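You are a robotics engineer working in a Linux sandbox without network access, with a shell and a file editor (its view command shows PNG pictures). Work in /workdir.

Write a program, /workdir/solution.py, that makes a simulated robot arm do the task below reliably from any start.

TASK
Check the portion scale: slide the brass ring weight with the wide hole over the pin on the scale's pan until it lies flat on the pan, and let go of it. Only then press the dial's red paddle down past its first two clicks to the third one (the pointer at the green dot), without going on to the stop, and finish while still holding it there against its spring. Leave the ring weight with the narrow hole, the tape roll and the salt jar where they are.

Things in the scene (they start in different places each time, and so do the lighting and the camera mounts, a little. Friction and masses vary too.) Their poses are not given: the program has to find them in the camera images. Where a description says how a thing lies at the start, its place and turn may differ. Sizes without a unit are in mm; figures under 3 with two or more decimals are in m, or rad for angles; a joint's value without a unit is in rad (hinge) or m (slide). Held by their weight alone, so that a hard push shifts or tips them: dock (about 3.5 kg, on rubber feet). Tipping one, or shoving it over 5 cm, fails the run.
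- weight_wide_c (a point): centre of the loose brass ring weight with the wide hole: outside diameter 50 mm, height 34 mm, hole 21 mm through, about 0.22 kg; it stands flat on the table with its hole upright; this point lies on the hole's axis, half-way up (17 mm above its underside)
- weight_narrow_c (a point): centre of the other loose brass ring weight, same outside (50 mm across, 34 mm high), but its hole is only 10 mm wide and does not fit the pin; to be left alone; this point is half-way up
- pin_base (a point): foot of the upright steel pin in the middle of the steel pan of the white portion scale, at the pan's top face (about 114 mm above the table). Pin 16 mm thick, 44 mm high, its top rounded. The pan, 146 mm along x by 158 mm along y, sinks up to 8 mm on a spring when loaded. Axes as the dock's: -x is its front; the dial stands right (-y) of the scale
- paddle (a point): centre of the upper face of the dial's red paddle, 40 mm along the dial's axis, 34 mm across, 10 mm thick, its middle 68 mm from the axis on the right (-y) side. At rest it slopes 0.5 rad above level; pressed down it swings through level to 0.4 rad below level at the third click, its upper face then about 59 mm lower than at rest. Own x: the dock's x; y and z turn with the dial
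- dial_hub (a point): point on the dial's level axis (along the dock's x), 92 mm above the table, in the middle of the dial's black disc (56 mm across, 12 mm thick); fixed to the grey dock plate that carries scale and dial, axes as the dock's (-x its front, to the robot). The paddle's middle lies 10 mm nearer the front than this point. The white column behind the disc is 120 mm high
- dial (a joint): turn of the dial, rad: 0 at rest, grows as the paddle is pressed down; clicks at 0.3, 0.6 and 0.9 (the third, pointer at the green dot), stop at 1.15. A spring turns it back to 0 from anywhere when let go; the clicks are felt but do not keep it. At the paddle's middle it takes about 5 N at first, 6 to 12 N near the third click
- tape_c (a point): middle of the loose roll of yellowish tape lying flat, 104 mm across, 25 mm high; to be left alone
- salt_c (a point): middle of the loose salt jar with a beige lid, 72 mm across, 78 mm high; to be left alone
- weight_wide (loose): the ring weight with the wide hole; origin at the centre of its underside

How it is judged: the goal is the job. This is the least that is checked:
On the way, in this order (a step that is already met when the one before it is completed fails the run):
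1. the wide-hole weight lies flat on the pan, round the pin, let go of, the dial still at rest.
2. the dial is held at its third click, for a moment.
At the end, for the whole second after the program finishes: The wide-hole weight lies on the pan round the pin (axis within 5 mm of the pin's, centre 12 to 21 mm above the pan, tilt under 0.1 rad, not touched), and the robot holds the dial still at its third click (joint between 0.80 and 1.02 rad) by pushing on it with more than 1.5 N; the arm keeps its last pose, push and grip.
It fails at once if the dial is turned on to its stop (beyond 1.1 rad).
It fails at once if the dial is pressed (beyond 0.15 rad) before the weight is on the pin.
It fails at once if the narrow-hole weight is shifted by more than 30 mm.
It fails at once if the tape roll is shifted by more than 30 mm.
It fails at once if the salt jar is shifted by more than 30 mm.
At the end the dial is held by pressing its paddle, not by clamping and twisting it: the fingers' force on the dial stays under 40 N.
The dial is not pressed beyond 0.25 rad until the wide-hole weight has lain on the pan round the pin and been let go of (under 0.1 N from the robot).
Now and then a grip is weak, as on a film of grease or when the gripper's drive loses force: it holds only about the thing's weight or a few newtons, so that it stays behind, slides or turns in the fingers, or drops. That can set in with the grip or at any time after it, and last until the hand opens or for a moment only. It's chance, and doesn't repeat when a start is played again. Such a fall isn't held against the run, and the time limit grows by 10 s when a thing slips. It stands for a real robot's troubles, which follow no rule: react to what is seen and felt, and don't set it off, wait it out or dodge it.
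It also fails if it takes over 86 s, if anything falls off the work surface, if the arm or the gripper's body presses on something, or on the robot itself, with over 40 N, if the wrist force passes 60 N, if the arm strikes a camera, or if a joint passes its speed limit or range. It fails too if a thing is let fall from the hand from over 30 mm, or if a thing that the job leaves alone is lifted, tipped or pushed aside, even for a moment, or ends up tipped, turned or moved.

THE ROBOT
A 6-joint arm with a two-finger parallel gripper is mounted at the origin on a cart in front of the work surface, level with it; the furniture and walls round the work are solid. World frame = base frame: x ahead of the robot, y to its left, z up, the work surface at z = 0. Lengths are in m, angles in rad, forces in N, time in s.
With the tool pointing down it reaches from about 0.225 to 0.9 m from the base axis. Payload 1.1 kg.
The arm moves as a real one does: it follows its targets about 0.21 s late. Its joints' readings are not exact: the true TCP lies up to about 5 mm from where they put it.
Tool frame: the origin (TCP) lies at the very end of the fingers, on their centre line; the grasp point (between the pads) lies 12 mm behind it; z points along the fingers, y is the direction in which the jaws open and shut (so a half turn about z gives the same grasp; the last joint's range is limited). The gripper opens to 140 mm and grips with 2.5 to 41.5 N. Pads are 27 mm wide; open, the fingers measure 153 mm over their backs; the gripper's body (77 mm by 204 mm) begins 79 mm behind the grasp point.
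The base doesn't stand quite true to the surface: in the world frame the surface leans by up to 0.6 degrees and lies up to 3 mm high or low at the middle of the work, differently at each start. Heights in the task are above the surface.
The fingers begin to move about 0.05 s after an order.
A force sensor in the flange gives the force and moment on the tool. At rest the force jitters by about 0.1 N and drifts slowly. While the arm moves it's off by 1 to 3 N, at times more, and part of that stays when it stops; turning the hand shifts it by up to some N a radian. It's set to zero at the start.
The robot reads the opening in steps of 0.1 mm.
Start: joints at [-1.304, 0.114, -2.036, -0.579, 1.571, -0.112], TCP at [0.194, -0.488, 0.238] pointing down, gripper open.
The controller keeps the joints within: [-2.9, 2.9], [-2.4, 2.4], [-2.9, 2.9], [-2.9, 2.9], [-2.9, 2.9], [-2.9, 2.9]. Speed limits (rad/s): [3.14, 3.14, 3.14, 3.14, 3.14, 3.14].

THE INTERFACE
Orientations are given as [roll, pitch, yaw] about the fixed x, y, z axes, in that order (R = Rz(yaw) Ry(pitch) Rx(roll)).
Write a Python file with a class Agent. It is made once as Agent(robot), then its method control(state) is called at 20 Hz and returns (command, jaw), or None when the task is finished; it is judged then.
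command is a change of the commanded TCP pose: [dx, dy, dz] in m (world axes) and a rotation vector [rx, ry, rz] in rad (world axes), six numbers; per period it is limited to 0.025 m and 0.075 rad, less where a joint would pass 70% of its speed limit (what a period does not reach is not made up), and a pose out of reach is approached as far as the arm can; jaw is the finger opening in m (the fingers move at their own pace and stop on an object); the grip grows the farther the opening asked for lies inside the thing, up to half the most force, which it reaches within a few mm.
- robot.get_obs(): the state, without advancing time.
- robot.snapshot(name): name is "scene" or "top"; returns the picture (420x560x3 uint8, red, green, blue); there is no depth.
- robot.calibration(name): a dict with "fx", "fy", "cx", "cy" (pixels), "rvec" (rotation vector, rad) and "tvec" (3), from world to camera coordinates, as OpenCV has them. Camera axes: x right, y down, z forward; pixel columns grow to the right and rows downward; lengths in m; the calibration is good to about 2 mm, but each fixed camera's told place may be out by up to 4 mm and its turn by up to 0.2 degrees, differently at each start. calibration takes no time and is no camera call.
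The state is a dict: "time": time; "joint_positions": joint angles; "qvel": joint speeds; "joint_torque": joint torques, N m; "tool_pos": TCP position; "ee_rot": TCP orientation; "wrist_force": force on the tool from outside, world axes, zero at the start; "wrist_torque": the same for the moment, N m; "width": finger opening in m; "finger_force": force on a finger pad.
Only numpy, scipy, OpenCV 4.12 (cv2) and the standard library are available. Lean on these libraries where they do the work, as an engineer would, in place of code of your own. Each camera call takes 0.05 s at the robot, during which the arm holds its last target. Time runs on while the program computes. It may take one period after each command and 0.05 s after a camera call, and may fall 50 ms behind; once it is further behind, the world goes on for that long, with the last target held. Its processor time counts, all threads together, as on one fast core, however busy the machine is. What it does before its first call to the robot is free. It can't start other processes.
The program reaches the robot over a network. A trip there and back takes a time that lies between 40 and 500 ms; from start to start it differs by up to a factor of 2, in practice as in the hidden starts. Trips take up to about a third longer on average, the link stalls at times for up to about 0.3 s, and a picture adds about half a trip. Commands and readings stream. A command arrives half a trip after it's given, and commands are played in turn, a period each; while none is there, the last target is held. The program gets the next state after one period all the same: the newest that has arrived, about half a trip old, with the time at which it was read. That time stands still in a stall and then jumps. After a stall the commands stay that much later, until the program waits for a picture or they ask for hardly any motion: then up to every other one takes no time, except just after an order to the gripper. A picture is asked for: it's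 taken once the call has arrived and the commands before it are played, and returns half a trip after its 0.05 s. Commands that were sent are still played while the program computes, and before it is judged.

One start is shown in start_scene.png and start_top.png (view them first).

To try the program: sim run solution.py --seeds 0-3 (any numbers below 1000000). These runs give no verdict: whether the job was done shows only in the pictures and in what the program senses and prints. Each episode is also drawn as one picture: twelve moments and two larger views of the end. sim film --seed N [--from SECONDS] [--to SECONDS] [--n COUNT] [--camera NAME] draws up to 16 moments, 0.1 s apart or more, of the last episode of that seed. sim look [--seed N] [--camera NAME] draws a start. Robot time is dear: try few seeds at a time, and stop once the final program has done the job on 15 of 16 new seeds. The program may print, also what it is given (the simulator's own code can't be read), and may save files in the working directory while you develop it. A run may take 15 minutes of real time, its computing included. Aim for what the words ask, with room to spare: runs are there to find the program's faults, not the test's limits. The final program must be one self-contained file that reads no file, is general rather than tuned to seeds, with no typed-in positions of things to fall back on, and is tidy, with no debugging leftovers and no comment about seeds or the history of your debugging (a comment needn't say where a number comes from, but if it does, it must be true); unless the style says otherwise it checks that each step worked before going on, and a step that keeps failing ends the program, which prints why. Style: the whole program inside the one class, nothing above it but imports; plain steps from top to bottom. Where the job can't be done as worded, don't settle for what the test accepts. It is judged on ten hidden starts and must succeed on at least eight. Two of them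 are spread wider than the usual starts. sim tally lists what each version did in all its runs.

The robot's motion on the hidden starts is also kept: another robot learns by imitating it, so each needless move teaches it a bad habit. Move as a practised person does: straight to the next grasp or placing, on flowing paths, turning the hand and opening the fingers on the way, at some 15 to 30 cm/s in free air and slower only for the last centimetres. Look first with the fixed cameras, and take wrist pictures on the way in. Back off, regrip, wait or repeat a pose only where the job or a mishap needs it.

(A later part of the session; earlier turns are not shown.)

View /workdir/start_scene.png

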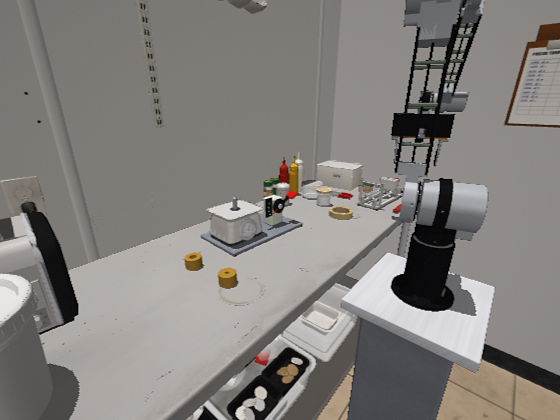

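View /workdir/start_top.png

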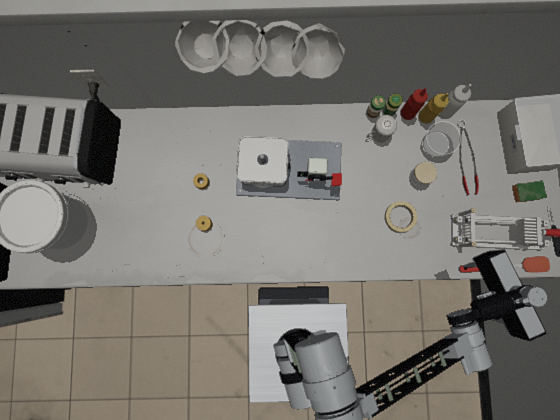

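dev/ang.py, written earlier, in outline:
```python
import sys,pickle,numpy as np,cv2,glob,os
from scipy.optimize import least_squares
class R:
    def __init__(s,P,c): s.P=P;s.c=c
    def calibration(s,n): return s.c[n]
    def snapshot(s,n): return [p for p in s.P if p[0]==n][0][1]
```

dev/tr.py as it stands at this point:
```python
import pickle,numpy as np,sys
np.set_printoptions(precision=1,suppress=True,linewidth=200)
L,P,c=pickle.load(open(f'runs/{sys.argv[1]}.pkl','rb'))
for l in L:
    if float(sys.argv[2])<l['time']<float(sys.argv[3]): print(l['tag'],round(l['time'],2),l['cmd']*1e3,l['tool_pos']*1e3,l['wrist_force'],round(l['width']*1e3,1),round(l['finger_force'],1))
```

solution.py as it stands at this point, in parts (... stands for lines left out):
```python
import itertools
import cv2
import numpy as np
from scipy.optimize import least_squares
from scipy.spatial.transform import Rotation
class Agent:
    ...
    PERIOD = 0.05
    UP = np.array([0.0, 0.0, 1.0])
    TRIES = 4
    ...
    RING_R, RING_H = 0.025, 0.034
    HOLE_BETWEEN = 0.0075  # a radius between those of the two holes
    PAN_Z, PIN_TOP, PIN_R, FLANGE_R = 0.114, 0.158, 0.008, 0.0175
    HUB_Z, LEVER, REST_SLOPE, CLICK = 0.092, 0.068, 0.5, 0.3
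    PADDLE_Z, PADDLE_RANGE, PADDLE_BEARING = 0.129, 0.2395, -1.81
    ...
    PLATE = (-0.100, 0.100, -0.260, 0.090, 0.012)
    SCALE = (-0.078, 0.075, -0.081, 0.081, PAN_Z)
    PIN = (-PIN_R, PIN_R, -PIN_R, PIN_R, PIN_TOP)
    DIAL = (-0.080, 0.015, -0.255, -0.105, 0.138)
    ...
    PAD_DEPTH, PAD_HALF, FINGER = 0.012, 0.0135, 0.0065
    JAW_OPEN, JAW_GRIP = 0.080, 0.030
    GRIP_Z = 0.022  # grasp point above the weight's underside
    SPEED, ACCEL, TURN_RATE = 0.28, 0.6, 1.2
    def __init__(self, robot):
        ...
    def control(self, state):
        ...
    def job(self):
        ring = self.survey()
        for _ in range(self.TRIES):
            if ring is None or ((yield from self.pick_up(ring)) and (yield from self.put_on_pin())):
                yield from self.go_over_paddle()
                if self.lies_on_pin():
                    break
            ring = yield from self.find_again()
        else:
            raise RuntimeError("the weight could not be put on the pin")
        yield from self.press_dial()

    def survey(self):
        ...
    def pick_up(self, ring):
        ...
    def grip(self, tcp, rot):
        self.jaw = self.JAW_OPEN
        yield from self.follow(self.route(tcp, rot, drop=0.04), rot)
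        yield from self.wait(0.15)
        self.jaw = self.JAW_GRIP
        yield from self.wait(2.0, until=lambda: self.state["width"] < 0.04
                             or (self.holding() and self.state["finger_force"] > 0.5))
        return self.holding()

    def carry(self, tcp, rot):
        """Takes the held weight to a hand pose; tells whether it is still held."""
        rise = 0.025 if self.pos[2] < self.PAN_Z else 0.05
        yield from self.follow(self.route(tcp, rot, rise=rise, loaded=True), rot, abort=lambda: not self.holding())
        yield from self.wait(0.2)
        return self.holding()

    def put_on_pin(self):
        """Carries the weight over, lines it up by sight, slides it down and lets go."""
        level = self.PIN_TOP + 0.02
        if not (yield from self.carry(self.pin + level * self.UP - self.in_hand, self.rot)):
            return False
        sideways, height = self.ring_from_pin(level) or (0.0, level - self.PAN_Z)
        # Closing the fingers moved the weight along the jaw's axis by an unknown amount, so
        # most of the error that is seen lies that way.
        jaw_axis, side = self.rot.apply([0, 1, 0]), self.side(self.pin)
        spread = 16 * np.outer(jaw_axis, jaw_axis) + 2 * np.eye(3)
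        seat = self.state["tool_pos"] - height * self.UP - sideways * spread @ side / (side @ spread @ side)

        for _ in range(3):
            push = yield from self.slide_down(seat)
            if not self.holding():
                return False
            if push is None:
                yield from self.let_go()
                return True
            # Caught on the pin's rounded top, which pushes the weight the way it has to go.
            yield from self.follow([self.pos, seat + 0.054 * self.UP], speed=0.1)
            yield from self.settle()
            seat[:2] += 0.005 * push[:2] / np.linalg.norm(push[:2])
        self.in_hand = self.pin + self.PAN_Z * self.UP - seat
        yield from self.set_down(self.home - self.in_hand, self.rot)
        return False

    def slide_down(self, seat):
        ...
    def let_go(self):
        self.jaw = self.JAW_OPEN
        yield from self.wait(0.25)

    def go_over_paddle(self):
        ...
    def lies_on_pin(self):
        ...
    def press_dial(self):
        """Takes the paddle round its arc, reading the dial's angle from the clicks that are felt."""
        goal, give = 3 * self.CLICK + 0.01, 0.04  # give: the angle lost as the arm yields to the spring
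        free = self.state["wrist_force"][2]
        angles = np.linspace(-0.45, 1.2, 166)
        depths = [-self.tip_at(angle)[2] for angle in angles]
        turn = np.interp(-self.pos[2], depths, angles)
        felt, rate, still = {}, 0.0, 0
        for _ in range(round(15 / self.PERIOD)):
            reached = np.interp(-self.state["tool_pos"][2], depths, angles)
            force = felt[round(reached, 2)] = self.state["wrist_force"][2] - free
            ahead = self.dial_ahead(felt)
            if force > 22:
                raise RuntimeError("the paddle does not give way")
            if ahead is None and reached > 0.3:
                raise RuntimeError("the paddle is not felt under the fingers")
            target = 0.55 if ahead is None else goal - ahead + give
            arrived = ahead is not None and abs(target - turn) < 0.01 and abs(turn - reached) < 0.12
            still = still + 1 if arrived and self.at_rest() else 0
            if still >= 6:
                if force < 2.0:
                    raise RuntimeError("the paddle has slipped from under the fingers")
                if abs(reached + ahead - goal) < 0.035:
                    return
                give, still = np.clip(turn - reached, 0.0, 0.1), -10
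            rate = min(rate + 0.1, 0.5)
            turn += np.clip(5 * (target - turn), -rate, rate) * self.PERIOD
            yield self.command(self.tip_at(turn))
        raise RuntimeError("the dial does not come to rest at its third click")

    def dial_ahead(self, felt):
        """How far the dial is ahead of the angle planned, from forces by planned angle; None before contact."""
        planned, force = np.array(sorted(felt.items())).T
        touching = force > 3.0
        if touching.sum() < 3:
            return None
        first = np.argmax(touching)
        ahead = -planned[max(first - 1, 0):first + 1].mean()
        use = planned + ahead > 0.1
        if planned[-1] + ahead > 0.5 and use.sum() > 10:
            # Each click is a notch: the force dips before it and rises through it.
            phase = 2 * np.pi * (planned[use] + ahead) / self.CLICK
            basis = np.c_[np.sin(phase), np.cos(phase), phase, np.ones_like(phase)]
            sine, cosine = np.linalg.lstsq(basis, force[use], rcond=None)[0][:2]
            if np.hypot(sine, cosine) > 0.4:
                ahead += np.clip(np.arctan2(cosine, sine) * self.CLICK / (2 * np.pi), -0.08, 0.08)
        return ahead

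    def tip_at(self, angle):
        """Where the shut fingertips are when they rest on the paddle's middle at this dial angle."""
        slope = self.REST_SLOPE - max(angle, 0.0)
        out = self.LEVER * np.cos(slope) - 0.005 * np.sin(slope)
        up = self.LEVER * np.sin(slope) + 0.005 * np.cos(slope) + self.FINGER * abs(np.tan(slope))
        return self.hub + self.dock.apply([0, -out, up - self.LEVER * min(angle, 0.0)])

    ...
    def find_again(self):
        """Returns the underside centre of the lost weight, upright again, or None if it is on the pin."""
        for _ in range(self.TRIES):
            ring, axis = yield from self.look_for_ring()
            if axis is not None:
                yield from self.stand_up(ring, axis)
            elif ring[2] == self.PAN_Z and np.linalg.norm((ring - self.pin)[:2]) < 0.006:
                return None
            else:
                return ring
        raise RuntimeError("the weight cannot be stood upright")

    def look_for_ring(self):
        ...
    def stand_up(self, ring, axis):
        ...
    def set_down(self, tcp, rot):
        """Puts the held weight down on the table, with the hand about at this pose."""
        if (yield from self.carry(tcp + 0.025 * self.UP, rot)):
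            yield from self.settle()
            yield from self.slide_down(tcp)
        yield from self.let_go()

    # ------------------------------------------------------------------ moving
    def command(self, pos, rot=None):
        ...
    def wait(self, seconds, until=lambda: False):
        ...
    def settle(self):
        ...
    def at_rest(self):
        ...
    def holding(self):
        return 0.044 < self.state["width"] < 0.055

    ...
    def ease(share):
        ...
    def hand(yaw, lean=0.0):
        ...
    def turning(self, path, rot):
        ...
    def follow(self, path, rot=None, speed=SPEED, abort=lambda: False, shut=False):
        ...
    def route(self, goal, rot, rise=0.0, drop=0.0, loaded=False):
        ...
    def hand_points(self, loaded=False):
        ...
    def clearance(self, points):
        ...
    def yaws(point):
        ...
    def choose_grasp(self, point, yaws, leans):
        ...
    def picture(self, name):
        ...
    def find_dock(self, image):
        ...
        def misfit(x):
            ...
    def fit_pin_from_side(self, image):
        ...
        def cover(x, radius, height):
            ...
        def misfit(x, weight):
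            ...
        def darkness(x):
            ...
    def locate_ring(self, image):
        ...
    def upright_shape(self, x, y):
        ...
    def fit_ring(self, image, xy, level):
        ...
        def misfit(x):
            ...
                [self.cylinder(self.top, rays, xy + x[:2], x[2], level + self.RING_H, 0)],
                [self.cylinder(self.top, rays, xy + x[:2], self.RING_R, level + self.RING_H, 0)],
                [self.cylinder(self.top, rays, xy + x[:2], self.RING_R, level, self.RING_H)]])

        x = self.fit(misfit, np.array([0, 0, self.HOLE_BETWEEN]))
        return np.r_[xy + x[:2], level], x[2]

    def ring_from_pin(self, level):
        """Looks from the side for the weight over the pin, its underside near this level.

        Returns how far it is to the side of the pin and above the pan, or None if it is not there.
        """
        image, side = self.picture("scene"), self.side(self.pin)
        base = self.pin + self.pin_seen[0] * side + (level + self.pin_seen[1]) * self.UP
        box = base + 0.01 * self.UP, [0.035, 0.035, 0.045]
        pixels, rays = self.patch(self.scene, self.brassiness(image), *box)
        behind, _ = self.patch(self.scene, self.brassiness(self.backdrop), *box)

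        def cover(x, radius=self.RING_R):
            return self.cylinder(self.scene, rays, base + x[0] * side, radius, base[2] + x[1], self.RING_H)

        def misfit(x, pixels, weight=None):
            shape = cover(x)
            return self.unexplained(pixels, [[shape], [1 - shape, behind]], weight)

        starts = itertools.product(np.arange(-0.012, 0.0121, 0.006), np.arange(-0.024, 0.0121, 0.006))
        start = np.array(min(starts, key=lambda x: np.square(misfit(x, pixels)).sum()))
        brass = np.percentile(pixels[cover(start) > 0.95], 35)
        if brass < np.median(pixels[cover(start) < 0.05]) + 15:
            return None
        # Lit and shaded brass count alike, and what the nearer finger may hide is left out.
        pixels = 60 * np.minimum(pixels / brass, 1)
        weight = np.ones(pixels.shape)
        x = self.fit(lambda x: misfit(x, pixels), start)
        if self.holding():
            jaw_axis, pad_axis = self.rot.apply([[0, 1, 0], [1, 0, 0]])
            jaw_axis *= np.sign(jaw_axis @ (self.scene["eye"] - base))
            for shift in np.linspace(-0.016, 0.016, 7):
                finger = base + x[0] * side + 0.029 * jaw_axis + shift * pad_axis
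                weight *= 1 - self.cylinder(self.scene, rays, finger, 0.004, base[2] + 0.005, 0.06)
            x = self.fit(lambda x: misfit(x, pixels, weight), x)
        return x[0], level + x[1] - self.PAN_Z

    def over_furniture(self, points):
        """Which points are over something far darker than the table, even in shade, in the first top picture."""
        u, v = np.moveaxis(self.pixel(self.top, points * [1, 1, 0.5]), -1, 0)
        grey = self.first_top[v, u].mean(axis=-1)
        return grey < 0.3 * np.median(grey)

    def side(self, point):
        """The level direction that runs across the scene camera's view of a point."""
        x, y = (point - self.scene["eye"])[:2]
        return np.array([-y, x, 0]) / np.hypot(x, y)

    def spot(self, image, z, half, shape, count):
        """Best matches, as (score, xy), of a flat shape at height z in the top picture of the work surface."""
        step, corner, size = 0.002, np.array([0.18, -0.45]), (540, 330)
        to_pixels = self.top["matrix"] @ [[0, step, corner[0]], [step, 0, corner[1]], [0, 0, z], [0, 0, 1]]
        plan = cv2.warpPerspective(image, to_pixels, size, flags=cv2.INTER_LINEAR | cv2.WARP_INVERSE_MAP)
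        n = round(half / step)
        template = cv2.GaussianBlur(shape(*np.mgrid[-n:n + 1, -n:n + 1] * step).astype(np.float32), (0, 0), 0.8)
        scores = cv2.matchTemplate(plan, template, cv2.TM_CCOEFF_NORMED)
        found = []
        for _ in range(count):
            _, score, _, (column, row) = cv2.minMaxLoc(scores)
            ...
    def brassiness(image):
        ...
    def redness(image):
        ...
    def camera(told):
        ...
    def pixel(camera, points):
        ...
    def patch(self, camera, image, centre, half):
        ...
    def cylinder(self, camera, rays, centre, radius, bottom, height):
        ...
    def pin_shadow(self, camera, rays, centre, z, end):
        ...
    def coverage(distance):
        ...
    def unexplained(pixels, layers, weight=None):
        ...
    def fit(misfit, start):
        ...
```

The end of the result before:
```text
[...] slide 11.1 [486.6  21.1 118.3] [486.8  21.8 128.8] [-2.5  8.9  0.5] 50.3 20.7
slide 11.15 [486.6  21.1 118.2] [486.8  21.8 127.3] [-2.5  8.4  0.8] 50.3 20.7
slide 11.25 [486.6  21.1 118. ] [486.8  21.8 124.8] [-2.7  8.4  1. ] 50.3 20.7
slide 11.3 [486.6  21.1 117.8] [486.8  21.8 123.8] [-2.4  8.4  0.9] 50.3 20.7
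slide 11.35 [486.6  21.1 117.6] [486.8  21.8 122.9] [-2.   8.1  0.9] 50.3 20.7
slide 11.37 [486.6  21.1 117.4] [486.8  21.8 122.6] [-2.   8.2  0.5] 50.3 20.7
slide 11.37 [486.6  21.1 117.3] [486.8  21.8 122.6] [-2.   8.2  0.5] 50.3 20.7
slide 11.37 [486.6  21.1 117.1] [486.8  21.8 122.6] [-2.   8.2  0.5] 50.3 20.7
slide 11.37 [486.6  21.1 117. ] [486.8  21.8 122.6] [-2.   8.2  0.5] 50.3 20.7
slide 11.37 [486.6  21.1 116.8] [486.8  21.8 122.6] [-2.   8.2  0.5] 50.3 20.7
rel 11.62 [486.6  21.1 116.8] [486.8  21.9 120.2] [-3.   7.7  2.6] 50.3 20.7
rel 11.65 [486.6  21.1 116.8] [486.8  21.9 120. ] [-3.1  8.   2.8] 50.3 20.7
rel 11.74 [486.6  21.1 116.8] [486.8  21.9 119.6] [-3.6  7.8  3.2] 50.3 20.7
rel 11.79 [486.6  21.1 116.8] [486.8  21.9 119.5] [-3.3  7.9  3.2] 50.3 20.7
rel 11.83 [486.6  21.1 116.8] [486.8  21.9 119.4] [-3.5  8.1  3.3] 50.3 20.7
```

```bash
cd /workdir; cat > dev/ang.py <<'E'
# independent check of the final dial angle: paddle box rendered and fitted to the first and last scene picture
import sys,pickle,numpy as np,cv2,glob,os,itertools
sys.path.insert(0,'/workdir'); from solution import Agent
from scipy.optimize import minimize
class R:
    def __init__(s,P,c): s.P=P;s.c=c
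    def calibration(s,n): return s.c[n]
    def snapshot(s,n): return [p for p in s.P if p[0]==n][0][1]
    def get_obs(s): return dict(tool_pos=np.array([.194,-.487,.238]),ee_rot=[np.pi,0,-1.19],width=.14)
def measure(f):
    L,P,c=pickle.load(open(f,'rb')); a=Agent(R(P,c)); a.survey()
    side=a.side(a.hub); hub=a.hub+a.pin_seen[0]*side+[0,0,a.pin_seen[1]]
    def score(im,h,th):
        e=.5-th; er=np.array([0,-np.cos(e),np.sin(e)]); n=np.array([0,np.sin(e),np.cos(e)])
        C=np.array([h+a.dock.apply(np.array([x,0,0])+r*er+t*n) for x,r,t in itertools.product((-.02,.02),(.051,.085),(-.005,.005))])
        u=np.c_[C,np.ones(8)]@a.scene['matrix'].T; u=u[:,:2]/u[:,2:]
        o=a.pixel(a.scene,hub+a.dock.apply([0,-.065,0]))-[16,22]
        m=np.zeros((44*8,32*8),np.uint8); cv2.fillConvexPoly(m,cv2.convexHull((((u-o+.5)*8-.5)*16).astype(np.int32)),255,8,4)
        m=cv2.resize(m,(32,44),interpolation=cv2.INTER_AREA).astype(float)
        x=im[o[1]:o[1]+44,o[0]:o[0]+32].astype(float); r=(x[...,0]-x[...,1:].max(-1)-20).clip(0,70)
        return (m*r).sum()/np.linalg.norm(m)/np.linalg.norm(r)
    b=max(itertools.product(np.arange(-.005,.0051,.0005),repeat=2),key=lambda d:score(P[1][1],hub+d[0]*side+[0,0,d[1]],0))
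    h=hub+b[0]*side+[0,0,b[1]]; th=max(np.arange(.5,1.15,.005),key=lambda t:score(P[-1][1],h,t))
    Lp=[l for l in L if l['tag']=='press_dial']
    return a,Lp,th,score(P[-1][1],h,th)
if __name__=='__main__':
  for f in sorted(glob.glob('runs/*.pkl'),key=os.path.getmtime)[-int(sys.argv[1]):]:
    a,L,th,sc=measure(f)
    if not L: print(f,'no press'); continue
    angles=np.linspace(-.45,1.2,166); dep=[-a.tip_at(x)[2] for x in angles]
    r=np.array([np.interp(-l['tool_pos'][2],dep,angles) for l in L]); F=np.array([l['wrist_force'][2] for l in L]);F-=F[0]
    k=np.argmax(F>3); on=-(r[k]+r[k-1])/2; ph=[]
    for lo in(.1,.3):
        u=r+on>lo; p=2*np.pi*(r[u]+on)/.3; s,c=np.linalg.lstsq(np.c_[np.sin(p),np.cos(p),p,p*0+1],F[u],rcond=None)[0][:2]; ph.append(on+np.arctan2(c,s)*.3/2/np.pi)
    print(f,'seen %.3f (%.2f) | final by onset %.3f, clicks %.3f %.3f amp %.1f F %.1f'%(th,sc,r[-1]+on,r[-1]+ph[0],r[-1]+ph[1],np.hypot(s,c),F[-1]))
E
python dev/ang.py 8
```

```text
runs/296115.pkl seen 0.915 (0.72) | final by onset 0.942, clicks 0.910 0.908 amp 2.0 F 8.0
runs/319324.pkl seen 0.910 (0.64) | final by onset 0.923, clicks 0.891 0.887 amp 2.0 F 5.6
runs/403621.pkl seen 0.935 (0.74) | final by onset 0.925, clicks 0.912 0.912 amp 2.1 F 9.1
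runs/466271.pkl seen 0.875 (0.43) | final by onset 0.930, clicks 0.882 0.875 amp 1.8 F 4.5
runs/521661.pkl seen 0.905 (0.62) | final by onset 0.908, clicks 0.891 0.887 amp 2.1 F 5.9
runs/599189.pkl seen 0.900 (0.72) | final by onset 0.916, clicks 0.902 0.900 amp 2.0 F 7.3
runs/294032.pkl seen 0.920 (0.59) | final by onset 0.898, clicks 0.897 0.898 amp 2.0 F 8.3
runs/648621.pkl seen 0.905 (0.75) | final by onset 0.935, clicks 0.903 0.900 amp 2.2 F 7.2
```

```bash
cd /workdir; python - <<'E'
s=open('solution.py').read()
def between(a,b,new):
    global s
    i=s.index(a); j=s.index(b,i); s=s[:i]+new+s[j:]
def rep(a,b):
    global s
    assert s.count(a)==1,a
    s=s.replace(a,b)
between('        touching = force > 3.0','    def tip_at','''        # The first touch is a step in the force, which tells it from the sensor's drift.
        near = np.linspace(0, 0.05, 6)
        touches = np.arange(-0.25, min(planned[-1] - 0.05, 0.25), 0.005)[:, None]
        steps = (np.interp(touches + near, planned, force) - np.interp(touches - near, planned, force)).mean(axis=1)
        if not (steps > 2.2).any():
            return None
        first = touches[np.argmax(steps > 2.2), 0]
        ahead = -touches[np.argmax(steps * (touches[:, 0] < first + 0.15)), 0] - 0.025
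        use = planned > max(0.1 - ahead, planned[-1] - 0.7)
        if planned[-1] + ahead > 0.5 and use.sum() > 10:
            # Each click is a notch: the force dips before it and rises through it.
            phase = 2 * np.pi * (planned[use] + ahead) / self.CLICK
            basis = np.c_[np.sin(phase), np.cos(phase), phase, np.ones_like(phase)]
            sine, cosine = np.linalg.lstsq(basis, force[use], rcond=None)[0][:2]
            if np.hypot(sine, cosine) > 0.6:
                ahead += np.clip(np.arctan2(cosine, sine) * self.CLICK / (2 * np.pi), -0.1, 0.1)
        return ahead

''')
rep("if ahead is None and reached > 0.3:","if ahead is None and reached > 0.35:")
between('    def ring_from_pin','    def over_furniture','''    def ring_from_pin(self, level):
        """Looks from the side for the weight over the pin, its underside near this level.

        Returns how far it is to the side of the pin and above the pan, or None if it is not there.
        """
        base = self.pin + self.pin_seen[0] * self.side(self.pin) + (level + self.pin_seen[1]) * self.UP
        (sideways, up), match = self.fit_ring_from_side(self.picture("scene"), base, self.backdrop)
        return (sideways, level + up - self.PAN_Z) if match > 0.5 else None

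    def ring_near_home(self):
        """Looks from the side for the weight upright about where it stood at first; returns where, or None."""
        bare = np.zeros_like(self.backdrop)
        then, _ = self.fit_ring_from_side(self.backdrop, self.home, bare)
        base = self.home + then[0] * self.side(self.home) + then[1] * self.UP
        (sideways, up), match = self.fit_ring_from_side(self.picture("scene"), base, bare)
        away = (self.home - self.scene["eye"]) * [1, 1, 0]
        shift = sideways * self.side(self.home) + up * away / (self.scene["eye"][2] - self.RING_H / 2)
        return self.home + shift if match > 0.9 and np.linalg.norm(shift) < 0.02 else None

    def fit_ring_from_side(self, image, base, backdrop):
        """Sideways and upward offset of an upright weight from this underside centre, and how well it matches, 0 to 1."""
        side, box = self.side(base), (base + 0.01 * self.UP, [0.035, 0.035, 0.045])
        pixels, rays = self.patch(self.scene, self.brassiness(image), *box)
        behind, _ = self.patch(self.scene, self.brassiness(backdrop), *box)

        def cover(x, margin=0.0):
            return self.cylinder(self.scene, rays, base + x[0] * side, self.RING_R + margin,
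                                 base[2] + x[1] - margin, self.RING_H + 2 * margin)

        def misfit(x, weight=None):
            shape = cover(x)
            return self.unexplained(pixels, [[shape], [1 - shape, behind]], weight)

        starts = itertools.product(np.arange(-0.012, 0.0121, 0.006), np.arange(-0.024, 0.0121, 0.006))
        x = np.array(min(starts, key=lambda x: np.square(misfit(x)).sum()))
        brass = np.percentile(pixels[cover(x) > 0.95], 35)
        if brass < np.median(pixels[cover(x) < 0.05]) + 15:
            return x, 0.0
        # Lit and shaded brass count alike, and what the nearer finger may hide is left out.
        pixels = 60 * np.minimum(pixels / brass, 1)
        x = self.fit(misfit, x)
        weight = cover(x, 0.008)
        if self.holding():
            jaw_axis, pad_axis = self.rot.apply([[0, 1, 0], [1, 0, 0]])
            jaw_axis *= np.sign(jaw_axis @ (self.scene["eye"] - base))
            for shift in np.linspace(-0.016, 0.016, 7):
                finger = base + x[0] * side + 0.029 * jaw_axis + shift * pad_axis
                weight *= 1 - self.cylinder(self.scene, rays, finger, 0.004, base[2] + 0.005, 0.06)
        x = self.fit(lambda x: misfit(x, weight), x)
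        spread = self.unexplained(pixels, [], weight)
        return x, 1 - np.square(misfit(x, weight)).sum() / np.square(spread).sum()

''')
rep('''        for _ in range(self.TRIES):
            ring, axis = yield from self.look_for_ring()
''','''        for _ in range(self.TRIES):
            self.jaw = self.JAW_OPEN
            yield from self.wait(0.2)
            ring = self.ring_near_home()
            if ring is not None:
                return ring
            ring, axis = yield from self.look_for_ring()
''')
rep('''        self.jaw = self.JAW_OPEN
        yield from self.wait(0.2)
        asides''','''        asides''')
rep('''        yield from self.let_go()

    # ---''','''        yield from self.let_go()
        yield from self.follow([self.pos, self.pos + 0.06 * self.UP])

    # ---''')
open('solution.py','w').write(s)
m=open('dev/mk.py').read()
m=m.replace("    def dial_ahead","    def fit_ring_from_side(s,*a):\n        r=super().fit_ring_from_side(*a); s.say('  fit',(r[0]*1e3).round(1),round(r[1],2)); return r\n    def dial_ahead")
open('dev/mk.py','w').write(m)
E
cat > dev/re.py <<'E'
E
rm dev/re.py
cat > dev/replay.py <<'E'
import sys; sys.path.insert(0,'dev')
from ang import *
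from scipy.spatial.transform import Rotation
for f in sorted(glob.glob('runs/*.pkl'),key=os.path.getmtime):
    L,P,c=pickle.load(open(f,'rb')); a=Agent(R(P,c)); a.survey(); out=[]
    for n,im,st,pos,rv in P[2:]:
        if n!='scene': continue
        a.state=st; a.rot=Rotation.from_rotvec(rv); lv=.178 if a.holding() else .114
        base=a.pin+a.pin_seen[0]*a.side(a.pin)+(lv+a.pin_seen[1])*a.UP
        x,m=a.fit_ring_from_side(im.astype(np.float32),base,a.backdrop); out.append(((x*1e3).round(1).tolist(),round(float(m),2)))
    a.state=L[0]; x,m=a.fit_ring_from_side(a.backdrop,a.home,a.backdrop*0)
    Lp=[l for l in L if l['tag']=='press_dial']; angles=np.linspace(-.45,1.2,166); dep=[-a.tip_at(x)[2] for x in angles]; felt={}; A=[]
    for l in Lp: r=np.interp(-l['tool_pos'][2],dep,angles); felt[round(r,2)]=l['wrist_force'][2]-Lp[0]['wrist_force'][2]; A.append(a.dial_ahead(felt))
    A=[v for v in A if v is not None]
    print(f[5:-4],out,'home',round(m,2),np.round(A[::8],2),round(r+A[-1],3))
E
python dev/replay.py
```

```text
629819 [([6.4, 0.3], 0.93), ([0.7, -2.3], 0.83)] home 0.93 [-0.04 -0.07 -0.07 -0.04 -0.05 -0.05 -0.05] 0.869
537796 [([1.7, -1.8], 0.97), ([-1.1, -2.4], 0.81)] home 0.94 [0.04 0.01 0.01 0.03 0.03 0.03 0.03] 0.879
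501426 [([7.0, -2.2], 0.95), ([-1.2, -2.4], 0.76)] home 0.95 [-0.03 -0.07 -0.07 -0.02 -0.02 -0.02 -0.02] 0.872
566268 [([1.4, 2.3], 0.98), ([-1.4, -3.2], 0.82)] home 0.97 [-0.03 -0.06 -0.06 -0.03 -0.05 -0.06 -0.06 -0.07 -0.07 -0.07] 0.855
547017 [([1.2, 1.0], 0.96), ([0.1, -2.4], 0.84)] home 0.95 [-0.06 -0.08 -0.08 -0.04 -0.05 -0.06 -0.06] 0.863
296115 [([3.1, 1.6], 0.95), ([1.0, -1.7], 0.78), ([1.0, -1.7], 0.78)] home 0.96 [ 0.02  0.    0.    0.01  0.01 -0.   -0.01] 0.909
319324 [([6.4, 3.0], 0.93), ([-0.8, -2.4], 0.84), ([-0.7, -2.4], 0.84)] home 0.97 [-0.03 -0.04 -0.04 -0.02 -0.02 -0.04] 0.893
403621 [([5.1, 1.8], 0.97), ([-0.6, -2.3], 0.84), ([-0.6, -2.3], 0.84)] home 0.98 [-0.03 -0.05 -0.05 -0.01 -0.01 -0.02] 0.914
466271 [([-1.1, -3.1], 0.88), ([0.4, -1.3], 0.81), ([0.5, -1.3], 0.81)] home 0.97 [-0.02 -0.05 -0.05 -0.03 -0.04 -0.05] 0.884
521661 [([1.3, -0.3], 0.94), ([1.0, -2.3], 0.79), ([1.0, -2.4], 0.79)] home 0.94 [-0.03 -0.05 -0.05 -0.03 -0.03 -0.04] 0.891
599189 [([7.1, -0.3], 0.97), ([1.3, -3.5], 0.79), ([1.3, -3.5], 0.79)] home 0.79 [-0.02 -0.04 -0.04 -0.02 -0.02 -0.03] 0.904
294032 [([5.7, -2.7], 0.96), ([-0.8, -2.0], 0.85), ([-0.8, -2.0], 0.85)] home 0.98 [ 0.02 -0.02 -0.02  0.02  0.02  0.02] 0.9
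648621 [([5.2, 2.0], 0.94), ([-0.1, -2.2], 0.83), ([-0.1, -2.2], 0.83)] home 0.98 [-0.01 -0.04 -0.04 -0.02 -0.03 -0.04] 0.903
```

```bash
cd /workdir; sed -i 's/0.15)), 0\] - 0.025/0.15)), 0] - 0.01/' solution.py; cat > dev/h_drop.py <<'E'
def HOOK(s,c):
    if not hasattr(s,'k'):
        s.k=0; s.at={'594609':4,'501426':18,'629819':22,'566268':27,'537796':32,'547017':26}.get(s.id,int(s.id)%22+14)
    if s.tag=='put_on_pin':
        s.k+=1
        if s.at<=s.k<s.at+3: return c[0],0.06
    return c
E
python dev/mk.py dev/h_drop.py; sim run dev/logged.py --seeds 0-5
```

```text
seed 0: ran (30.26 s, 0.21 s of it while the program computed)
  peaks (forces smoothed over 0.04 s; joint_speed as a share of its limit): {'wrist_N': 20.54, 'joint_speed': 0.5}
  printed:
    0.83 ring [0.569 0.258 0.   ] narrow [0.475 0.367 0.   ] pin [0.581 0.022 0.   ] yaw -0.2 seen [-7.4 -0.4]
    5.66 pick_up -> True [ 0.   -0.77]
    6.97   fit [ 12. -12.] 0.0
    6.97 sight None
    9.12 slid None maxlat 1.2 maxz 0.7 gap 3.6 cmdgap -3.8
    9.36 put_on_pin -> True 
    11.97 go_over_paddle -> None 
    12.52   fit [12. 12.] 0.0
    12.52 sight None
    12.72   fit [-5.   0.8] 0.97
    13.20   fit [-12.   10.4] 0.97
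    13.68 locate (array([0.57922956, 0.23666526, 0.        ]), None)
    13.68 find_again -> [0.57922956 0.23666526 0.        ] 
    17.07 pick_up -> True [ 0.   -0.76]
    19.57   fit [6.  0.6] 0.98
    19.57 sight [ 6.  64.6]
    21.85 slid None maxlat 1.4 maxz 1.1 gap -0.2 cmdgap -4.2
    22.07 put_on_pin -> True 
    23.91 go_over_paddle -> None 
    24.45   fit [ 0.2 -2.2] 0.82
    24.45 sight [ 0.2 -2.2]
    28.20 press_dial -> None 
    ID 594609 ahead -0.011 Fz 8.7
seed 1: ran (27.87 s, 0.27 s of it while the program computed)
  peaks (forces smoothed over 0.04 s; joint_speed as a share of its limit): {'wrist_N': 12.7, 'joint_speed': 0.35}
  printed:
    0.88 ring [0.643 0.3   0.   ] narrow [0.366 0.352 0.   ] pin [0.483 0.22  0.   ] yaw 0.18 seen [-0.5 -0.7]
    6.02 pick_up -> True [ 0.   -0.21]
    8.14   fit [12. 12.] 0.0
    8.14 sight None
    8.14 slid None maxlat 0.0 maxz 0.0 gap 64.0 cmdgap 63.3
    8.14 put_on_pin -> False 
    8.34   fit [ 0.5 -0.3] 0.95
    8.88   fit [-12.  -6.] 0.0
    9.44 locate None
    11.75 locate (array([0.60217487, 0.28171716, 0.        ]), None)
    11.75 find_again -> [0.60217487 0.28171716 0.        ] 
    14.68 pick_up -> True [ 0.35 -0.16]
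    17.12   fit [ 6.9 -2. ] 0.95
    17.12 sight [ 6.9 62. ]
    19.45 slid None maxlat 1.2 maxz 0.8 gap -0.7 cmdgap -4.5
    19.72 put_on_pin -> True 
    21.50 go_over_paddle -> None 
    22.10   fit [-1.8 -2.2] 0.75
    22.10 sight [-1.8 -2.2]
    25.85 press_dial -> None 
    ID 501426 ahead -0.027 Fz 9.1
seed 2: ran (35.19 s, 0.27 s of it while the program computed)
  peaks (forces smoothed over 0.04 s; joint_speed as a share of its limit): {'wrist_N': 13.11, 'joint_speed': 0.49}
  printed:
    0.81 ring [0.485 0.233 0.   ] narrow [0.463 0.342 0.   ] pin [0.683 0.095 0.   ] yaw -0.16 seen [-1.5 -6. ]
    5.47 pick_up -> True [ 0.   -0.65]
    7.22 put_on_pin -> False 
    7.42   fit [ 0.2 -5.9] 0.93
    7.96   fit [12.  6.] 0.0
    8.44 locate (array([0.54791201, 0.15677894, 0.        ]), np.float64(0.3490658503988659))
    9.02 locate (array([0.54791201, 0.15677894, 0.        ]), np.float64(0.3490658503988659))
    18.02 slid None maxlat 0.7 maxz 1.1 gap -7.1 cmdgap -8.7
    18.97 stand_up -> None 
    19.22   fit [ 0.2 -5.9] 0.93
    19.72   fit [ 4.7 -0.5] 0.93
    19.72 find_again -> [0.4873564  0.23768812 0.        ] 
    21.65 pick_up -> True [ 0.   -0.65]
    24.23   fit [ 7.2 -0.2] 0.95
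    24.23 sight [ 7.2 63.8]
    26.82 slid None maxlat 1.3 maxz 0.6 gap -1.5 cmdgap -5.2
    27.08 put_on_pin -> True 
    28.88 go_over_paddle -> None 
    29.47   fit [-0.3 -2.8] 0.84
    29.47 sight [-0.3 -2.8]
    33.23 press_dial -> None 
    ID 629819 ahead -0.056 Fz 7.3
seed 3: ran (43.91 s, 0.57 s of it while the program computed)
  peaks (forces smoothed over 0.04 s; joint_speed as a share of its limit): {'wrist_N': 11.61, 'joint_speed': 0.51}
  printed:
    1.02 ring [0.623 0.281 0.   ] narrow [0.412 0.321 0.   ] pin [0.453 0.083 0.   ] yaw 0.04 seen [ 4.1 -1.8]
    6.05 pick_up -> True [ 0.   -0.83]
    8.12 put_on_pin -> False 
    8.32   fit [6.4 2. ] 0.97
    8.96   fit [12. -0.] 0.0
    9.58 locate None
    11.98 locate (array([0.49997205, 0.13492368, 0.114     ]), None)
    11.98 find_again -> [0.49997205 0.13492368 0.114     ] 
    14.71 pick_up -> True [ 0.   -0.84]
    15.79 put_on_pin -> False 
    16.01   fit [6.4 2. ] 0.97
    16.60   fit [12.  6.] 0.0
    17.24 locate None
    19.64 locate (array([0.49708814, 0.13338702, 0.114     ]), None)
    19.64 find_again -> [0.49708814 0.13338702 0.114     ] 
    22.33 pick_up -> True [ 0.   -0.84]
    23.43 put_on_pin -> False 
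    23.63   fit [6.4 2. ] 0.97
    24.27   fit [-12.   6.] 0.0
    24.87 locate None
    27.25 locate (array([0.49299509, 0.13109371, 0.114     ]), None)
    27.25 find_again -> [0.49299509 0.13109371 0.114     ] 
    29.98 pick_up -> True [ 0.   -1.19]
    32.04   fit [ 1.4 -2.5] 0.98
    32.04 sight [ 1.4 61.5]
    34.60 slid None maxlat 1.1 maxz 0.8 gap -1.7 cmdgap -5.0
    34.84 put_on_pin -> True 
    37.09 go_over_paddle -> None 
    37.73   fit [-0.1 -2.8] 0.8
    37.73 sight [-0.1 -2.8]
    41.83 press_dial -> None 
    ID 566268 ahead -0.092 Fz 4.3
seed 4: ran (23.07 s, 0.23 s of it while the program computed)
  peaks (forces smoothed over 0.04 s; joint_speed as a share of its limit): {'wrist_N': 12.36, 'joint_speed': 0.51}
  printed:
    0.65 ring [0.606 0.319 0.   ] narrow [0.407 0.343 0.   ] pin [0.595 0.003 0.   ] yaw -0.16 seen [4.2 4.6]
    5.73 pick_up -> True [ 0.   -0.82]
    7.93 put_on_pin -> False 
    8.13   fit [4.9 4.5] 0.94
    8.62   fit [12. 12.] 0.0
    9.00 locate (array([0.59596753, 0.06946937, 0.114     ]), None)
    9.00 find_again -> [0.59596753 0.06946937 0.114     ] 
    10.95 pick_up -> True [ 0.   -0.78]
    12.82   fit [-0.1 -2.6] 0.96
    12.82 sight [-0.1 61.4]
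    15.26 slid None maxlat 0.9 maxz 1.0 gap -2.2 cmdgap -5.2
    15.53 put_on_pin -> True 
    17.36 go_over_paddle -> None 
    17.80   fit [ 0.  -3.2] 0.82
    17.80 sight [ 0.  -3.2]
    21.25 press_dial -> None 
    ID 537796 ahead 0.019 Fz 10.2
seed 5: ran (25.62 s, 0.28 s of it while the program computed)
  peaks (forces smoothed over 0.04 s; joint_speed as a share of its limit): {'wrist_N': 12.45, 'joint_speed': 0.54}
  printed:
    0.72 ring [0.472 0.243 0.   ] narrow [0.538 0.334 0.   ] pin [0.496 0.092 0.   ] yaw -0.08 seen [4.5 1.3]
    5.36 pick_up -> True [ 0.   -1.42]
    7.20 put_on_pin -> False 
    7.39   fit [5.1 3.5] 0.95
    7.88   fit [ 6. -0.] 0.0
    8.29 locate None
    10.48 locate (array([0.48742028, 0.13536398, 0.114     ]), None)
    10.48 find_again -> [0.48742028 0.13536398 0.114     ] 
    12.99 pick_up -> True [ 0.   -0.83]
    14.80   fit [ 1.2 -1.9] 0.97
    14.80 sight [ 1.2 62.1]
    17.40 slid None maxlat 1.0 maxz 0.8 gap -2.0 cmdgap -5.3
    17.65 put_on_pin -> True 
    19.54 go_over_paddle -> None 
    20.09   fit [ 0.6 -2.9] 0.84
    20.09 sight [ 0.6 -2.9]
    23.74 press_dial -> None 
    ID 547017 ahead -0.071 Fz 5.8
seed 0 drawn, picture: /workdir/pics/film_36_0.png
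seed 1 drawn, picture: /workdir/pics/film_36_1.png
seed 2 drawn, picture: /workdir/pics/film_36_2.png
seed 3 drawn, picture: /workdir/pics/film_36_3.png
seed 4 drawn, picture: /workdir/pics/film_36_4.png
seed 5 drawn, picture: /workdir/pics/film_36_5.png
6 run
```

```bash
cd /workdir; python dev/tr.py 566268 14.2 16.0; echo; python dev/tr.py 566268 22.2 23.5 | awk 'NR%2'; echo; python dev/tr.py 594609 6.2 9.5 | awk 'NR%3==0'; sim film --seed 2 --from 9 --to 21 --n 12
```

```text
pick_up 14.21 [500.  134.9 124. ] [500.7 133.8 140.6] [-0.9 -0.  -0.4] 80.1 0.0
pick_up 14.24 [500.  134.9 124. ] [500.6 133.9 137.3] [-1.  -0.1 -1.5] 80.1 0.0
pick_up 14.31 [500.  134.9 124. ] [500.4 134.  132.3] [-0.3  0.4 -1. ] 80.1 0.0
pick_up 14.36 [500.  134.9 124. ] [500.3 134.  129.7] [-0.5 -0.  -0.6] 80.1 0.0
pick_up 14.4 [500.  134.9 124. ] [500.3 134.  128.2] [-0.5 -0.4 -0.6] 80.1 0.0
pick_up 14.42 [500.  134.9 124. ] [500.3 134.  127.8] [-0.4 -0.4 -0.4] 80.1 0.0
pick_up 14.51 [500.  134.9 124. ] [500.4 134.1 126.4] [-0.9  0.5 -0.5] 79.8 0.0
pick_up 14.56 [500.  134.9 124. ] [500.5 134.1 126.1] [-1.   0.1 -0.6] 74.0 0.0
pick_up 14.61 [500.  134.9 124. ] [500.5 134.2 125.9] [-1.1  0.3 -0.3] 64.9 0.0
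pick_up 14.66 [500.  134.9 124. ] [500.5 134.2 125.7] [-1.4  0.2 -0.5] 54.6 0.0
put_on_pin 14.71 [500.  134.9 124.8] [500.6 134.2 125.6] [-1.1  0.3  0.6] 49.0 20.8
put_on_pin 14.75 [500.  134.9 126.3] [500.6 134.2 125.6] [-1.7  0.4  0.6] 49.0 20.8
put_on_pin 14.78 [500.  134.9 128.6] [500.6 134.2 125.5] [-1.9  0.   0.8] 49.0 20.8
put_on_pin 14.82 [500.  134.9 131.9] [500.6 134.2 125.5] [-2.   0.   0.9] 49.0 20.8
put_on_pin 14.91 [500.  134.9 136.7] [500.5 134.2 125.3] [-1.2  0.4  0.4] 48.7 10.8
put_on_pin 14.96 [500.  134.9 143.4] [500.5 134.2 125.2] [-1.   0.6  0.2] 48.8 7.8
put_on_pin 15.01 [500.  134.9 151.5] [500.5 134.2 125.1] [-1.   0.4  0. ] 48.8 7.5
put_on_pin 15.06 [500.  134.9 160.2] [500.5 134.2 125.1] [-1.   0.4  0.3] 48.8 7.5
put_on_pin 15.11 [500.  134.9 168.7] [500.5 134.2 125. ] [-0.8  0.6  0.2] 48.8 7.5
put_on_pin 15.15 [499.9 134.9 176.1] [500.5 134.2 125. ] [-0.6  0.5  0.3] 48.8 7.5
put_on_pin 15.21 [499.1 134.  182.3] [500.5 134.2 125. ] [-0.8  0.5  0.2] 48.8 7.5
put_on_pin 15.24 [497.5 132.2 187.1] [500.5 134.2 125. ] [-0.8  0.5  0.3] 48.8 7.5
put_on_pin 15.29 [495.  129.4 191. ] [500.2 134.1 125. ] [-0.5  0.1 -0.4] 48.8 7.5
put_on_pin 15.35 [491.5 125.5 193.8] [499.1 134.  125.4] [-0.3  0.4 -1.7] 48.8 7.5
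put_on_pin 15.41 [486.9 120.5 195.6] [498.4 133.9 127.1] [-0.2  0.3 -2.1] 48.8 7.5
put_on_pin 15.43 [481.3 114.2 196.3] [498.3 133.9 128.5] [-0.3 -0.2 -2. ] 48.7 7.5
put_on_pin 15.48 [475.2 107.4 195.8] [498.4 133.8 132.3] [-0.6  0.  -2. ] 48.7 7.5
put_on_pin 15.54 [469.3 100.8 194.5] [498.6 133.9 138.5] [-0.4 -0.2 -2. ] 48.4 7.4
put_on_pin 15.6 [469.3 100.8 194.5] [499.3 134.  146.5] [-0.6  0.8 -1.7] 36.7 0.0
put_on_pin 15.64 [469.3 100.8 194.5] [499.6 134.1 152.7] [ 0.4  0.4 -0.3] 32.8 0.0
put_on_pin 15.71 [469.3 100.8 194.5] [499.9 134.1 162.8] [ 0.6 -0.  -0.8] 30.7 0.0
put_on_pin 15.76 [469.3 100.8 194.5] [499.7 134.1 170. ] [ 0.2  0.  -1.2] 30.2 0.0
find_again 15.79 [469.3 100.8 194.5] [499.3 133.9 174.3] [ 0.2  0.3 -0.7] 30.1 0.0
find_again 15.83 [469.3 100.8 194.5] [498.3 133.1 179.3] [-0.6  0.4 -1. ] 30.1 0.0
find_again 15.91 [469.3 100.8 194.5] [495.7 130.  186.8] [ 0.1  0.6 -0.7] 30.0 0.0
find_again 15.96 [469.3 100.8 194.5] [493.2 126.5 190.8] [0.4 0.4 0. ] 30.0 0.0

pick_up 22.21 [497.1 133.4 124. ] [497.6 132.6 126.2] [-0.5 -0.2 -0.3] 75.3 0.0
put_on_pin 22.33 [497.1 133.4 124.8] [497.7 132.8 125.7] [ 2.5  1.2 -2. ] 51.1 3.5
put_on_pin 22.41 [497.1 133.4 128.6] [497.7 132.7 125.6] [-1.3 -0.1  1.8] 48.7 20.8
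put_on_pin 22.52 [497.1 133.4 136.7] [497.7 132.7 125.5] [-1.1 -0.4  2.1] 48.7 20.8
put_on_pin 22.62 [497.1 133.4 151.5] [497.7 132.7 125.3] [-1.   0.   1.8] 48.7 20.8
put_on_pin 22.73 [497.1 133.4 168.8] [497.7 132.7 125.2] [-0.8 -0.1  2.1] 48.7 20.8
put_on_pin 22.82 [496.3 132.4 182.5] [497.7 132.7 125.2] [-0.6  0.   1.9] 48.7 20.8
put_on_pin 22.93 [492.2 127.7 191.2] [497.4 132.6 125.2] [0.6 0.1 0.7] 48.7 20.8
put_on_pin 23.02 [484.4 118.8 195.8] [495.2 132.3 126. ] [ 0.2 -0.  -3.3] 48.7 20.7
put_on_pin 23.12 [473.2 105.9 195.7] [494.7 132.2 132.2] [-0.7  0.2 -3.7] 48.5 20.7
put_on_pin 23.23 [467.5  99.4 194.3] [496.1 132.5 144.9] [-0.  -0.3 -0.6] 39.2 0.0
put_on_pin 23.31 [467.5  99.4 194.3] [497.1 132.7 157.9] [ 0.7 -0.3 -0.5] 31.5 0.0
find_again 23.43 [467.5  99.4 194.3] [496.4 132.3 175.7] [ 0.2  0.5 -0.8] 30.1 0.0

put_on_pin 6.31 [570.4 233.1  85.7] [568.8 257.1  14.4] [-4.4 -0.  -1. ] 58.6 0.0
slide 6.46 [570.4 233.1  84.7] [568.3 256.8  28.8] [-4.2  0.5 -3.3] 48.7 20.7
slide 7.11 [570.5 233.2  76.7] [570.2 232.7  85. ] [-4.2  0.6 -2.3] 48.7 20.7
slide 7.28 [570.5 233.3  67.7] [570.3 232.5  85.7] [-3.7  0.5 -2.6] 48.7 20.7
slide 7.42 [570.5 233.3  58.7] [570.4 232.4  85.9] [-3.9  0.3 -2.4] 48.7 20.7
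slide 7.57 [570.5 233.3  49.7] [570.9 232.6  82.8] [-3.5  0.5 -1.8] 48.7 20.7
slide 7.72 [570.5 233.3  44.4] [570.7 232.5  74.3] [-4.1  0.5 -2.4] 48.7 20.7
slide 7.85 [570.5 233.3  42.2] [570.6 232.5  66.9] [-3.4  0.1 -1.4] 48.7 20.7
slide 8.02 [570.5 233.3  38.1] [570.7 232.5  57.1] [-3.9 -0.2 -1.6] 48.7 20.7
slide 8.14 [570.5 233.3  32. ] [570.6 232.5  50.5] [-4.2  0.1 -1.7] 48.7 20.7
slide 8.32 [570.5 233.3  26.4] [570.7 232.5  45.2] [-4.2 -0.  -1.4] 48.7 20.7
slide 8.47 [570.5 233.3  22.1] [571.  232.6  42.2] [-4.1 -0.1 -1.5] 48.7 20.7
slide 8.59 [570.5 233.3  19.6] [571.  232.5  38.2] [-3.9  0.  -2.2] 48.7 20.7
slide 8.76 [570.5 233.3  18.2] [570.8 232.5  31.9] [-3.   0.4 -1.9] 48.7 20.7
slide 8.93 [570.5 233.3  17.4] [570.7 232.5  26.4] [-4.  -0.  -1.4] 48.7 20.7
slide 9.07 [570.5 233.3  16.8] [571.8 232.7  24.1] [-6.1 -1.3  8.4] 48.7 20.7
rel 9.22 [570.5 233.3  16.8] [573.6 233.1  24.2] [-7.6 -1.7 15.2] 48.7 20.7
go_over_paddle 9.36 [570.5 233.3  17.4] [574.7 233.4  24.2] [-7.5 -1.3 18.4] 48.7 20.7
picture: /workdir/pics/part_1_2.png
```

View /workdir/pics/part_1_2.png

```bash
cd /workdir; python - <<'E'
s=open('solution.py').read()
def rep(a,b):
    global s
    assert s.count(a)==1,a
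    s=s.replace(a,b)
rep('''        yield from self.follow(self.route(tcp, rot, rise=rise, loaded=True), rot, abort=lambda: not self.holding())
        yield from self.wait(0.2)
        return self.holding()
''','''        arrived = False
        while self.holding() and not arrived:
            path = self.route(tcp, rot, rise=rise, loaded=True)
            arrived = yield from self.follow(path, rot, abort=lambda: not self.holding())
            yield from self.wait(0.2)
        return self.holding()
''')
rep('''        yield from self.wait(2.0, until=lambda: self.state["width"] < 0.04
                             or (self.holding() and self.state["finger_force"] > 0.5))
''','''        yield from self.wait(2.0, until=lambda: self.holding() or self.state["width"] < 0.04)
''')
rep('''return 0.044 < self.state["width"] < 0.055''','''return 0.044 < self.state["width"] < 0.055 and self.state["finger_force"] > 0.1''')
rep("TRIES = 4","TRIES = 7")
rep('''        for _ in range(self.TRIES):
            self.jaw = self.JAW_OPEN''','''        for _ in range(4):
            self.jaw = self.JAW_OPEN''')
open('solution.py','w').write(s)
E
cat > dev/h_mix.py <<'E'
MODE={'594609':('off',.009),'501426':('off',-.011),'629819':('weak',14,2,.0002),'566268':('weak',16,3,.0002),'537796':('slide',22),'547017':('slide',2)}
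_sd=Agent.slide_down
def sd(s,seat):
    m=MODE[s.id]
    if m[0]=='off' and not hasattr(s,'did'): s.did=1; seat+=m[1]*s.rot.apply([1,0,0])
    return (yield from _sd(s,seat))
Agent.slide_down=sd
def HOOK(s,c):
    m=MODE[s.id]; s.k=getattr(s,'k',0)
    if s.tag=={'weak':'put_on_pin','slide':'slide'}.get(m[0]):
        s.k+=1
        if m[0]=='weak' and m[1]<=s.k<m[1]+m[2]: return c[0],s.state['width']+m[3]
        if m[0]=='slide' and m[1]<=s.k<m[1]+4: return c[0],.056
    return c
E
python dev/mk.py dev/h_mix.py; sim run dev/logged.py --seeds 0-5
```

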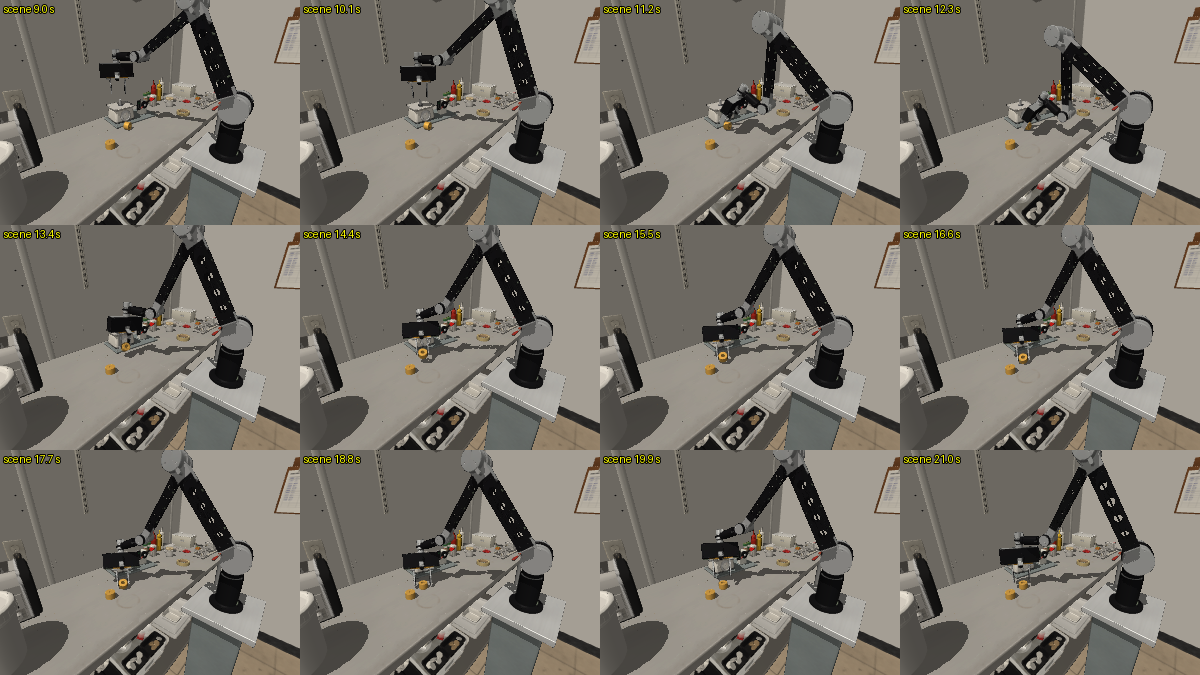

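```text
seed 0: ran (20.47 s, 0.11 s of it while the program computed)
  peaks (forces smoothed over 0.04 s; joint_speed as a share of its limit): {'wrist_N': 44.3, 'joint_speed': 0.51}
  printed:
    0.83 ring [0.569 0.258 0.   ] narrow [0.475 0.367 0.   ] pin [0.581 0.022 0.   ] yaw -0.2 seen [-7.4 -0.4]
    5.64 pick_up -> True [ 0.   -0.77]
    8.18   fit [6.1 1.3] 0.98
    8.18 sight [ 6.1 65.3]
    9.32 slid [-5.55737678 -1.15318253 16.21053688] maxlat 2.5 maxz 7.8 gap 35.9 cmdgap 18.2
    12.37 slid None maxlat 13.8 maxz 11.0 gap 11.3 cmdgap -2.1
    12.60 put_on_pin -> True 
    14.41 go_over_paddle -> None 
    14.93   fit [ 0.9 -4.7] 0.83
    14.93 sight [ 0.9 -4.7]
    18.55 press_dial -> None 
    ID 594609 ahead -0.012 Fz 9.1
seed 1: ran (19.48 s, 0.12 s of it while the program computed)
  peaks (forces smoothed over 0.04 s; joint_speed as a share of its limit): {'wrist_N': 12.72, 'joint_speed': 0.43}
  printed:
    0.88 ring [0.643 0.3   0.   ] narrow [0.366 0.352 0.   ] pin [0.483 0.22  0.   ] yaw 0.18 seen [-0.5 -0.7]
    5.98 pick_up -> True [ 0.   -0.21]
    8.46   fit [ 6.8 -2. ] 0.95
    8.46 sight [ 6.8 62. ]
    11.05 slid None maxlat 9.8 maxz 5.0 gap 2.6 cmdgap -5.1
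    11.28 put_on_pin -> True 
    13.10 go_over_paddle -> None 
    13.68   fit [ 1.5 -1.4] 0.77
    13.68 sight [ 1.5 -1.4]
    17.41 press_dial -> None 
    ID 501426 ahead -0.029 Fz 9.0
seed 2: ran (18.52 s, 0.12 s of it while the program computed)
  peaks (forces smoothed over 0.04 s; joint_speed as a share of its limit): {'wrist_N': 13.13, 'joint_speed': 0.44}
  printed:
    0.81 ring [0.485 0.233 0.   ] narrow [0.463 0.342 0.   ] pin [0.683 0.095 0.   ] yaw -0.16 seen [-1.5 -6. ]
    5.47 pick_up -> True [ 0.   -0.65]
    8.05   fit [7.1 0.3] 0.95
    8.05 sight [ 7.1 64.3]
    10.23 slid None maxlat 1.0 maxz 1.0 gap 2.5 cmdgap -4.0
    10.49 put_on_pin -> True 
    12.29 go_over_paddle -> None 
    12.88   fit [-0.3 -3.1] 0.85
    12.88 sight [-0.3 -3.1]
    16.52 press_dial -> None 
    ID 629819 ahead -0.059 Fz 7.5
seed 3: ran (20.15 s, 0.12 s of it while the program computed)
  peaks (forces smoothed over 0.04 s; joint_speed as a share of its limit): {'wrist_N': 11.65, 'joint_speed': 0.54}
  printed:
    1.02 ring [0.623 0.281 0.   ] narrow [0.412 0.321 0.   ] pin [0.453 0.083 0.   ] yaw 0.04 seen [ 4.1 -1.8]
    6.10 pick_up -> True [ 0.   -0.83]
    8.83   fit [1.5 2.4] 0.98
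    8.83 sight [ 1.5 66.4]
    11.19 slid None maxlat 6.5 maxz 2.1 gap 1.4 cmdgap -4.0
    11.43 put_on_pin -> True 
    13.43 go_over_paddle -> None 
    14.09   fit [-1.1 -2.6] 0.8
    14.09 sight [-1.1 -2.6]
    18.00 press_dial -> None 
    ID 566268 ahead -0.092 Fz 4.2
seed 4: ran (20.42 s, 0.29 s of it while the program computed)
  peaks (forces smoothed over 0.04 s; joint_speed as a share of its limit): {'wrist_N': 12.36, 'joint_speed': 0.41}
  printed:
    0.65 ring [0.606 0.319 0.   ] narrow [0.407 0.343 0.   ] pin [0.595 0.003 0.   ] yaw -0.16 seen [4.2 4.6]
    5.72 pick_up -> True [ 0.   -0.82]
    8.45   fit [ 1.7 -1.7] 0.97
    8.45 sight [ 1.7 62.3]
    9.84 slid None maxlat 1.6 maxz 1.2 gap 20.4 cmdgap 2.2
    9.84 put_on_pin -> False 
    10.05   fit [4.9 4.5] 0.94
    10.46   fit [-12. -12.] 0.0
    10.87 locate None
    12.96 locate (array([0.59256862, 0.00152283, 0.114     ]), None)
    12.96 find_again -> None 
    14.75 go_over_paddle -> None 
    15.18   fit [-1.2 -4.5] 0.8
    15.18 sight [-1.2 -4.5]
    18.61 press_dial -> None 
    ID 537796 ahead 0.016 Fz 9.5
seed 5: ran (19.8 s, 0.29 s of it while the program computed)
  peaks (forces smoothed over 0.04 s; joint_speed as a share of its limit): {'wrist_N': 12.41, 'joint_speed': 0.41}
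  printed:
    0.72 ring [0.472 0.243 0.   ] narrow [0.538 0.334 0.   ] pin [0.496 0.092 0.   ] yaw -0.08 seen [4.5 1.3]
    5.33 pick_up -> True [ 0.   -1.42]
    7.67   fit [1.3 0.9] 0.96
    7.67 sight [ 1.3 64.9]
    8.08 slid None maxlat 0.8 maxz 0.5 gap 64.7 cmdgap 43.0
    8.08 put_on_pin -> False 
    8.28   fit [5.1 3.5] 0.95
    8.72   fit [ 6. -0.] 0.0
    9.16 locate None
    11.29 locate (array([0.49364414, 0.0922048 , 0.114     ]), None)
    11.29 find_again -> None 
    13.62 go_over_paddle -> None 
    14.10   fit [ 0.1 -2.1] 0.84
    14.10 sight [ 0.1 -2.1]
    17.90 press_dial -> None 
    ID 547017 ahead -0.078 Fz 5.0
seed 0 drawn, picture: /workdir/pics/film_42_0.png
seed 1 drawn, picture: /workdir/pics/film_42_1.png
seed 2 drawn, picture: /workdir/pics/film_42_2.png
seed 3 drawn, picture: /workdir/pics/film_42_3.png
seed 4 drawn, picture: /workdir/pics/film_42_4.png
seed 5 drawn, picture: /workdir/pics/film_42_5.png
6 run
```

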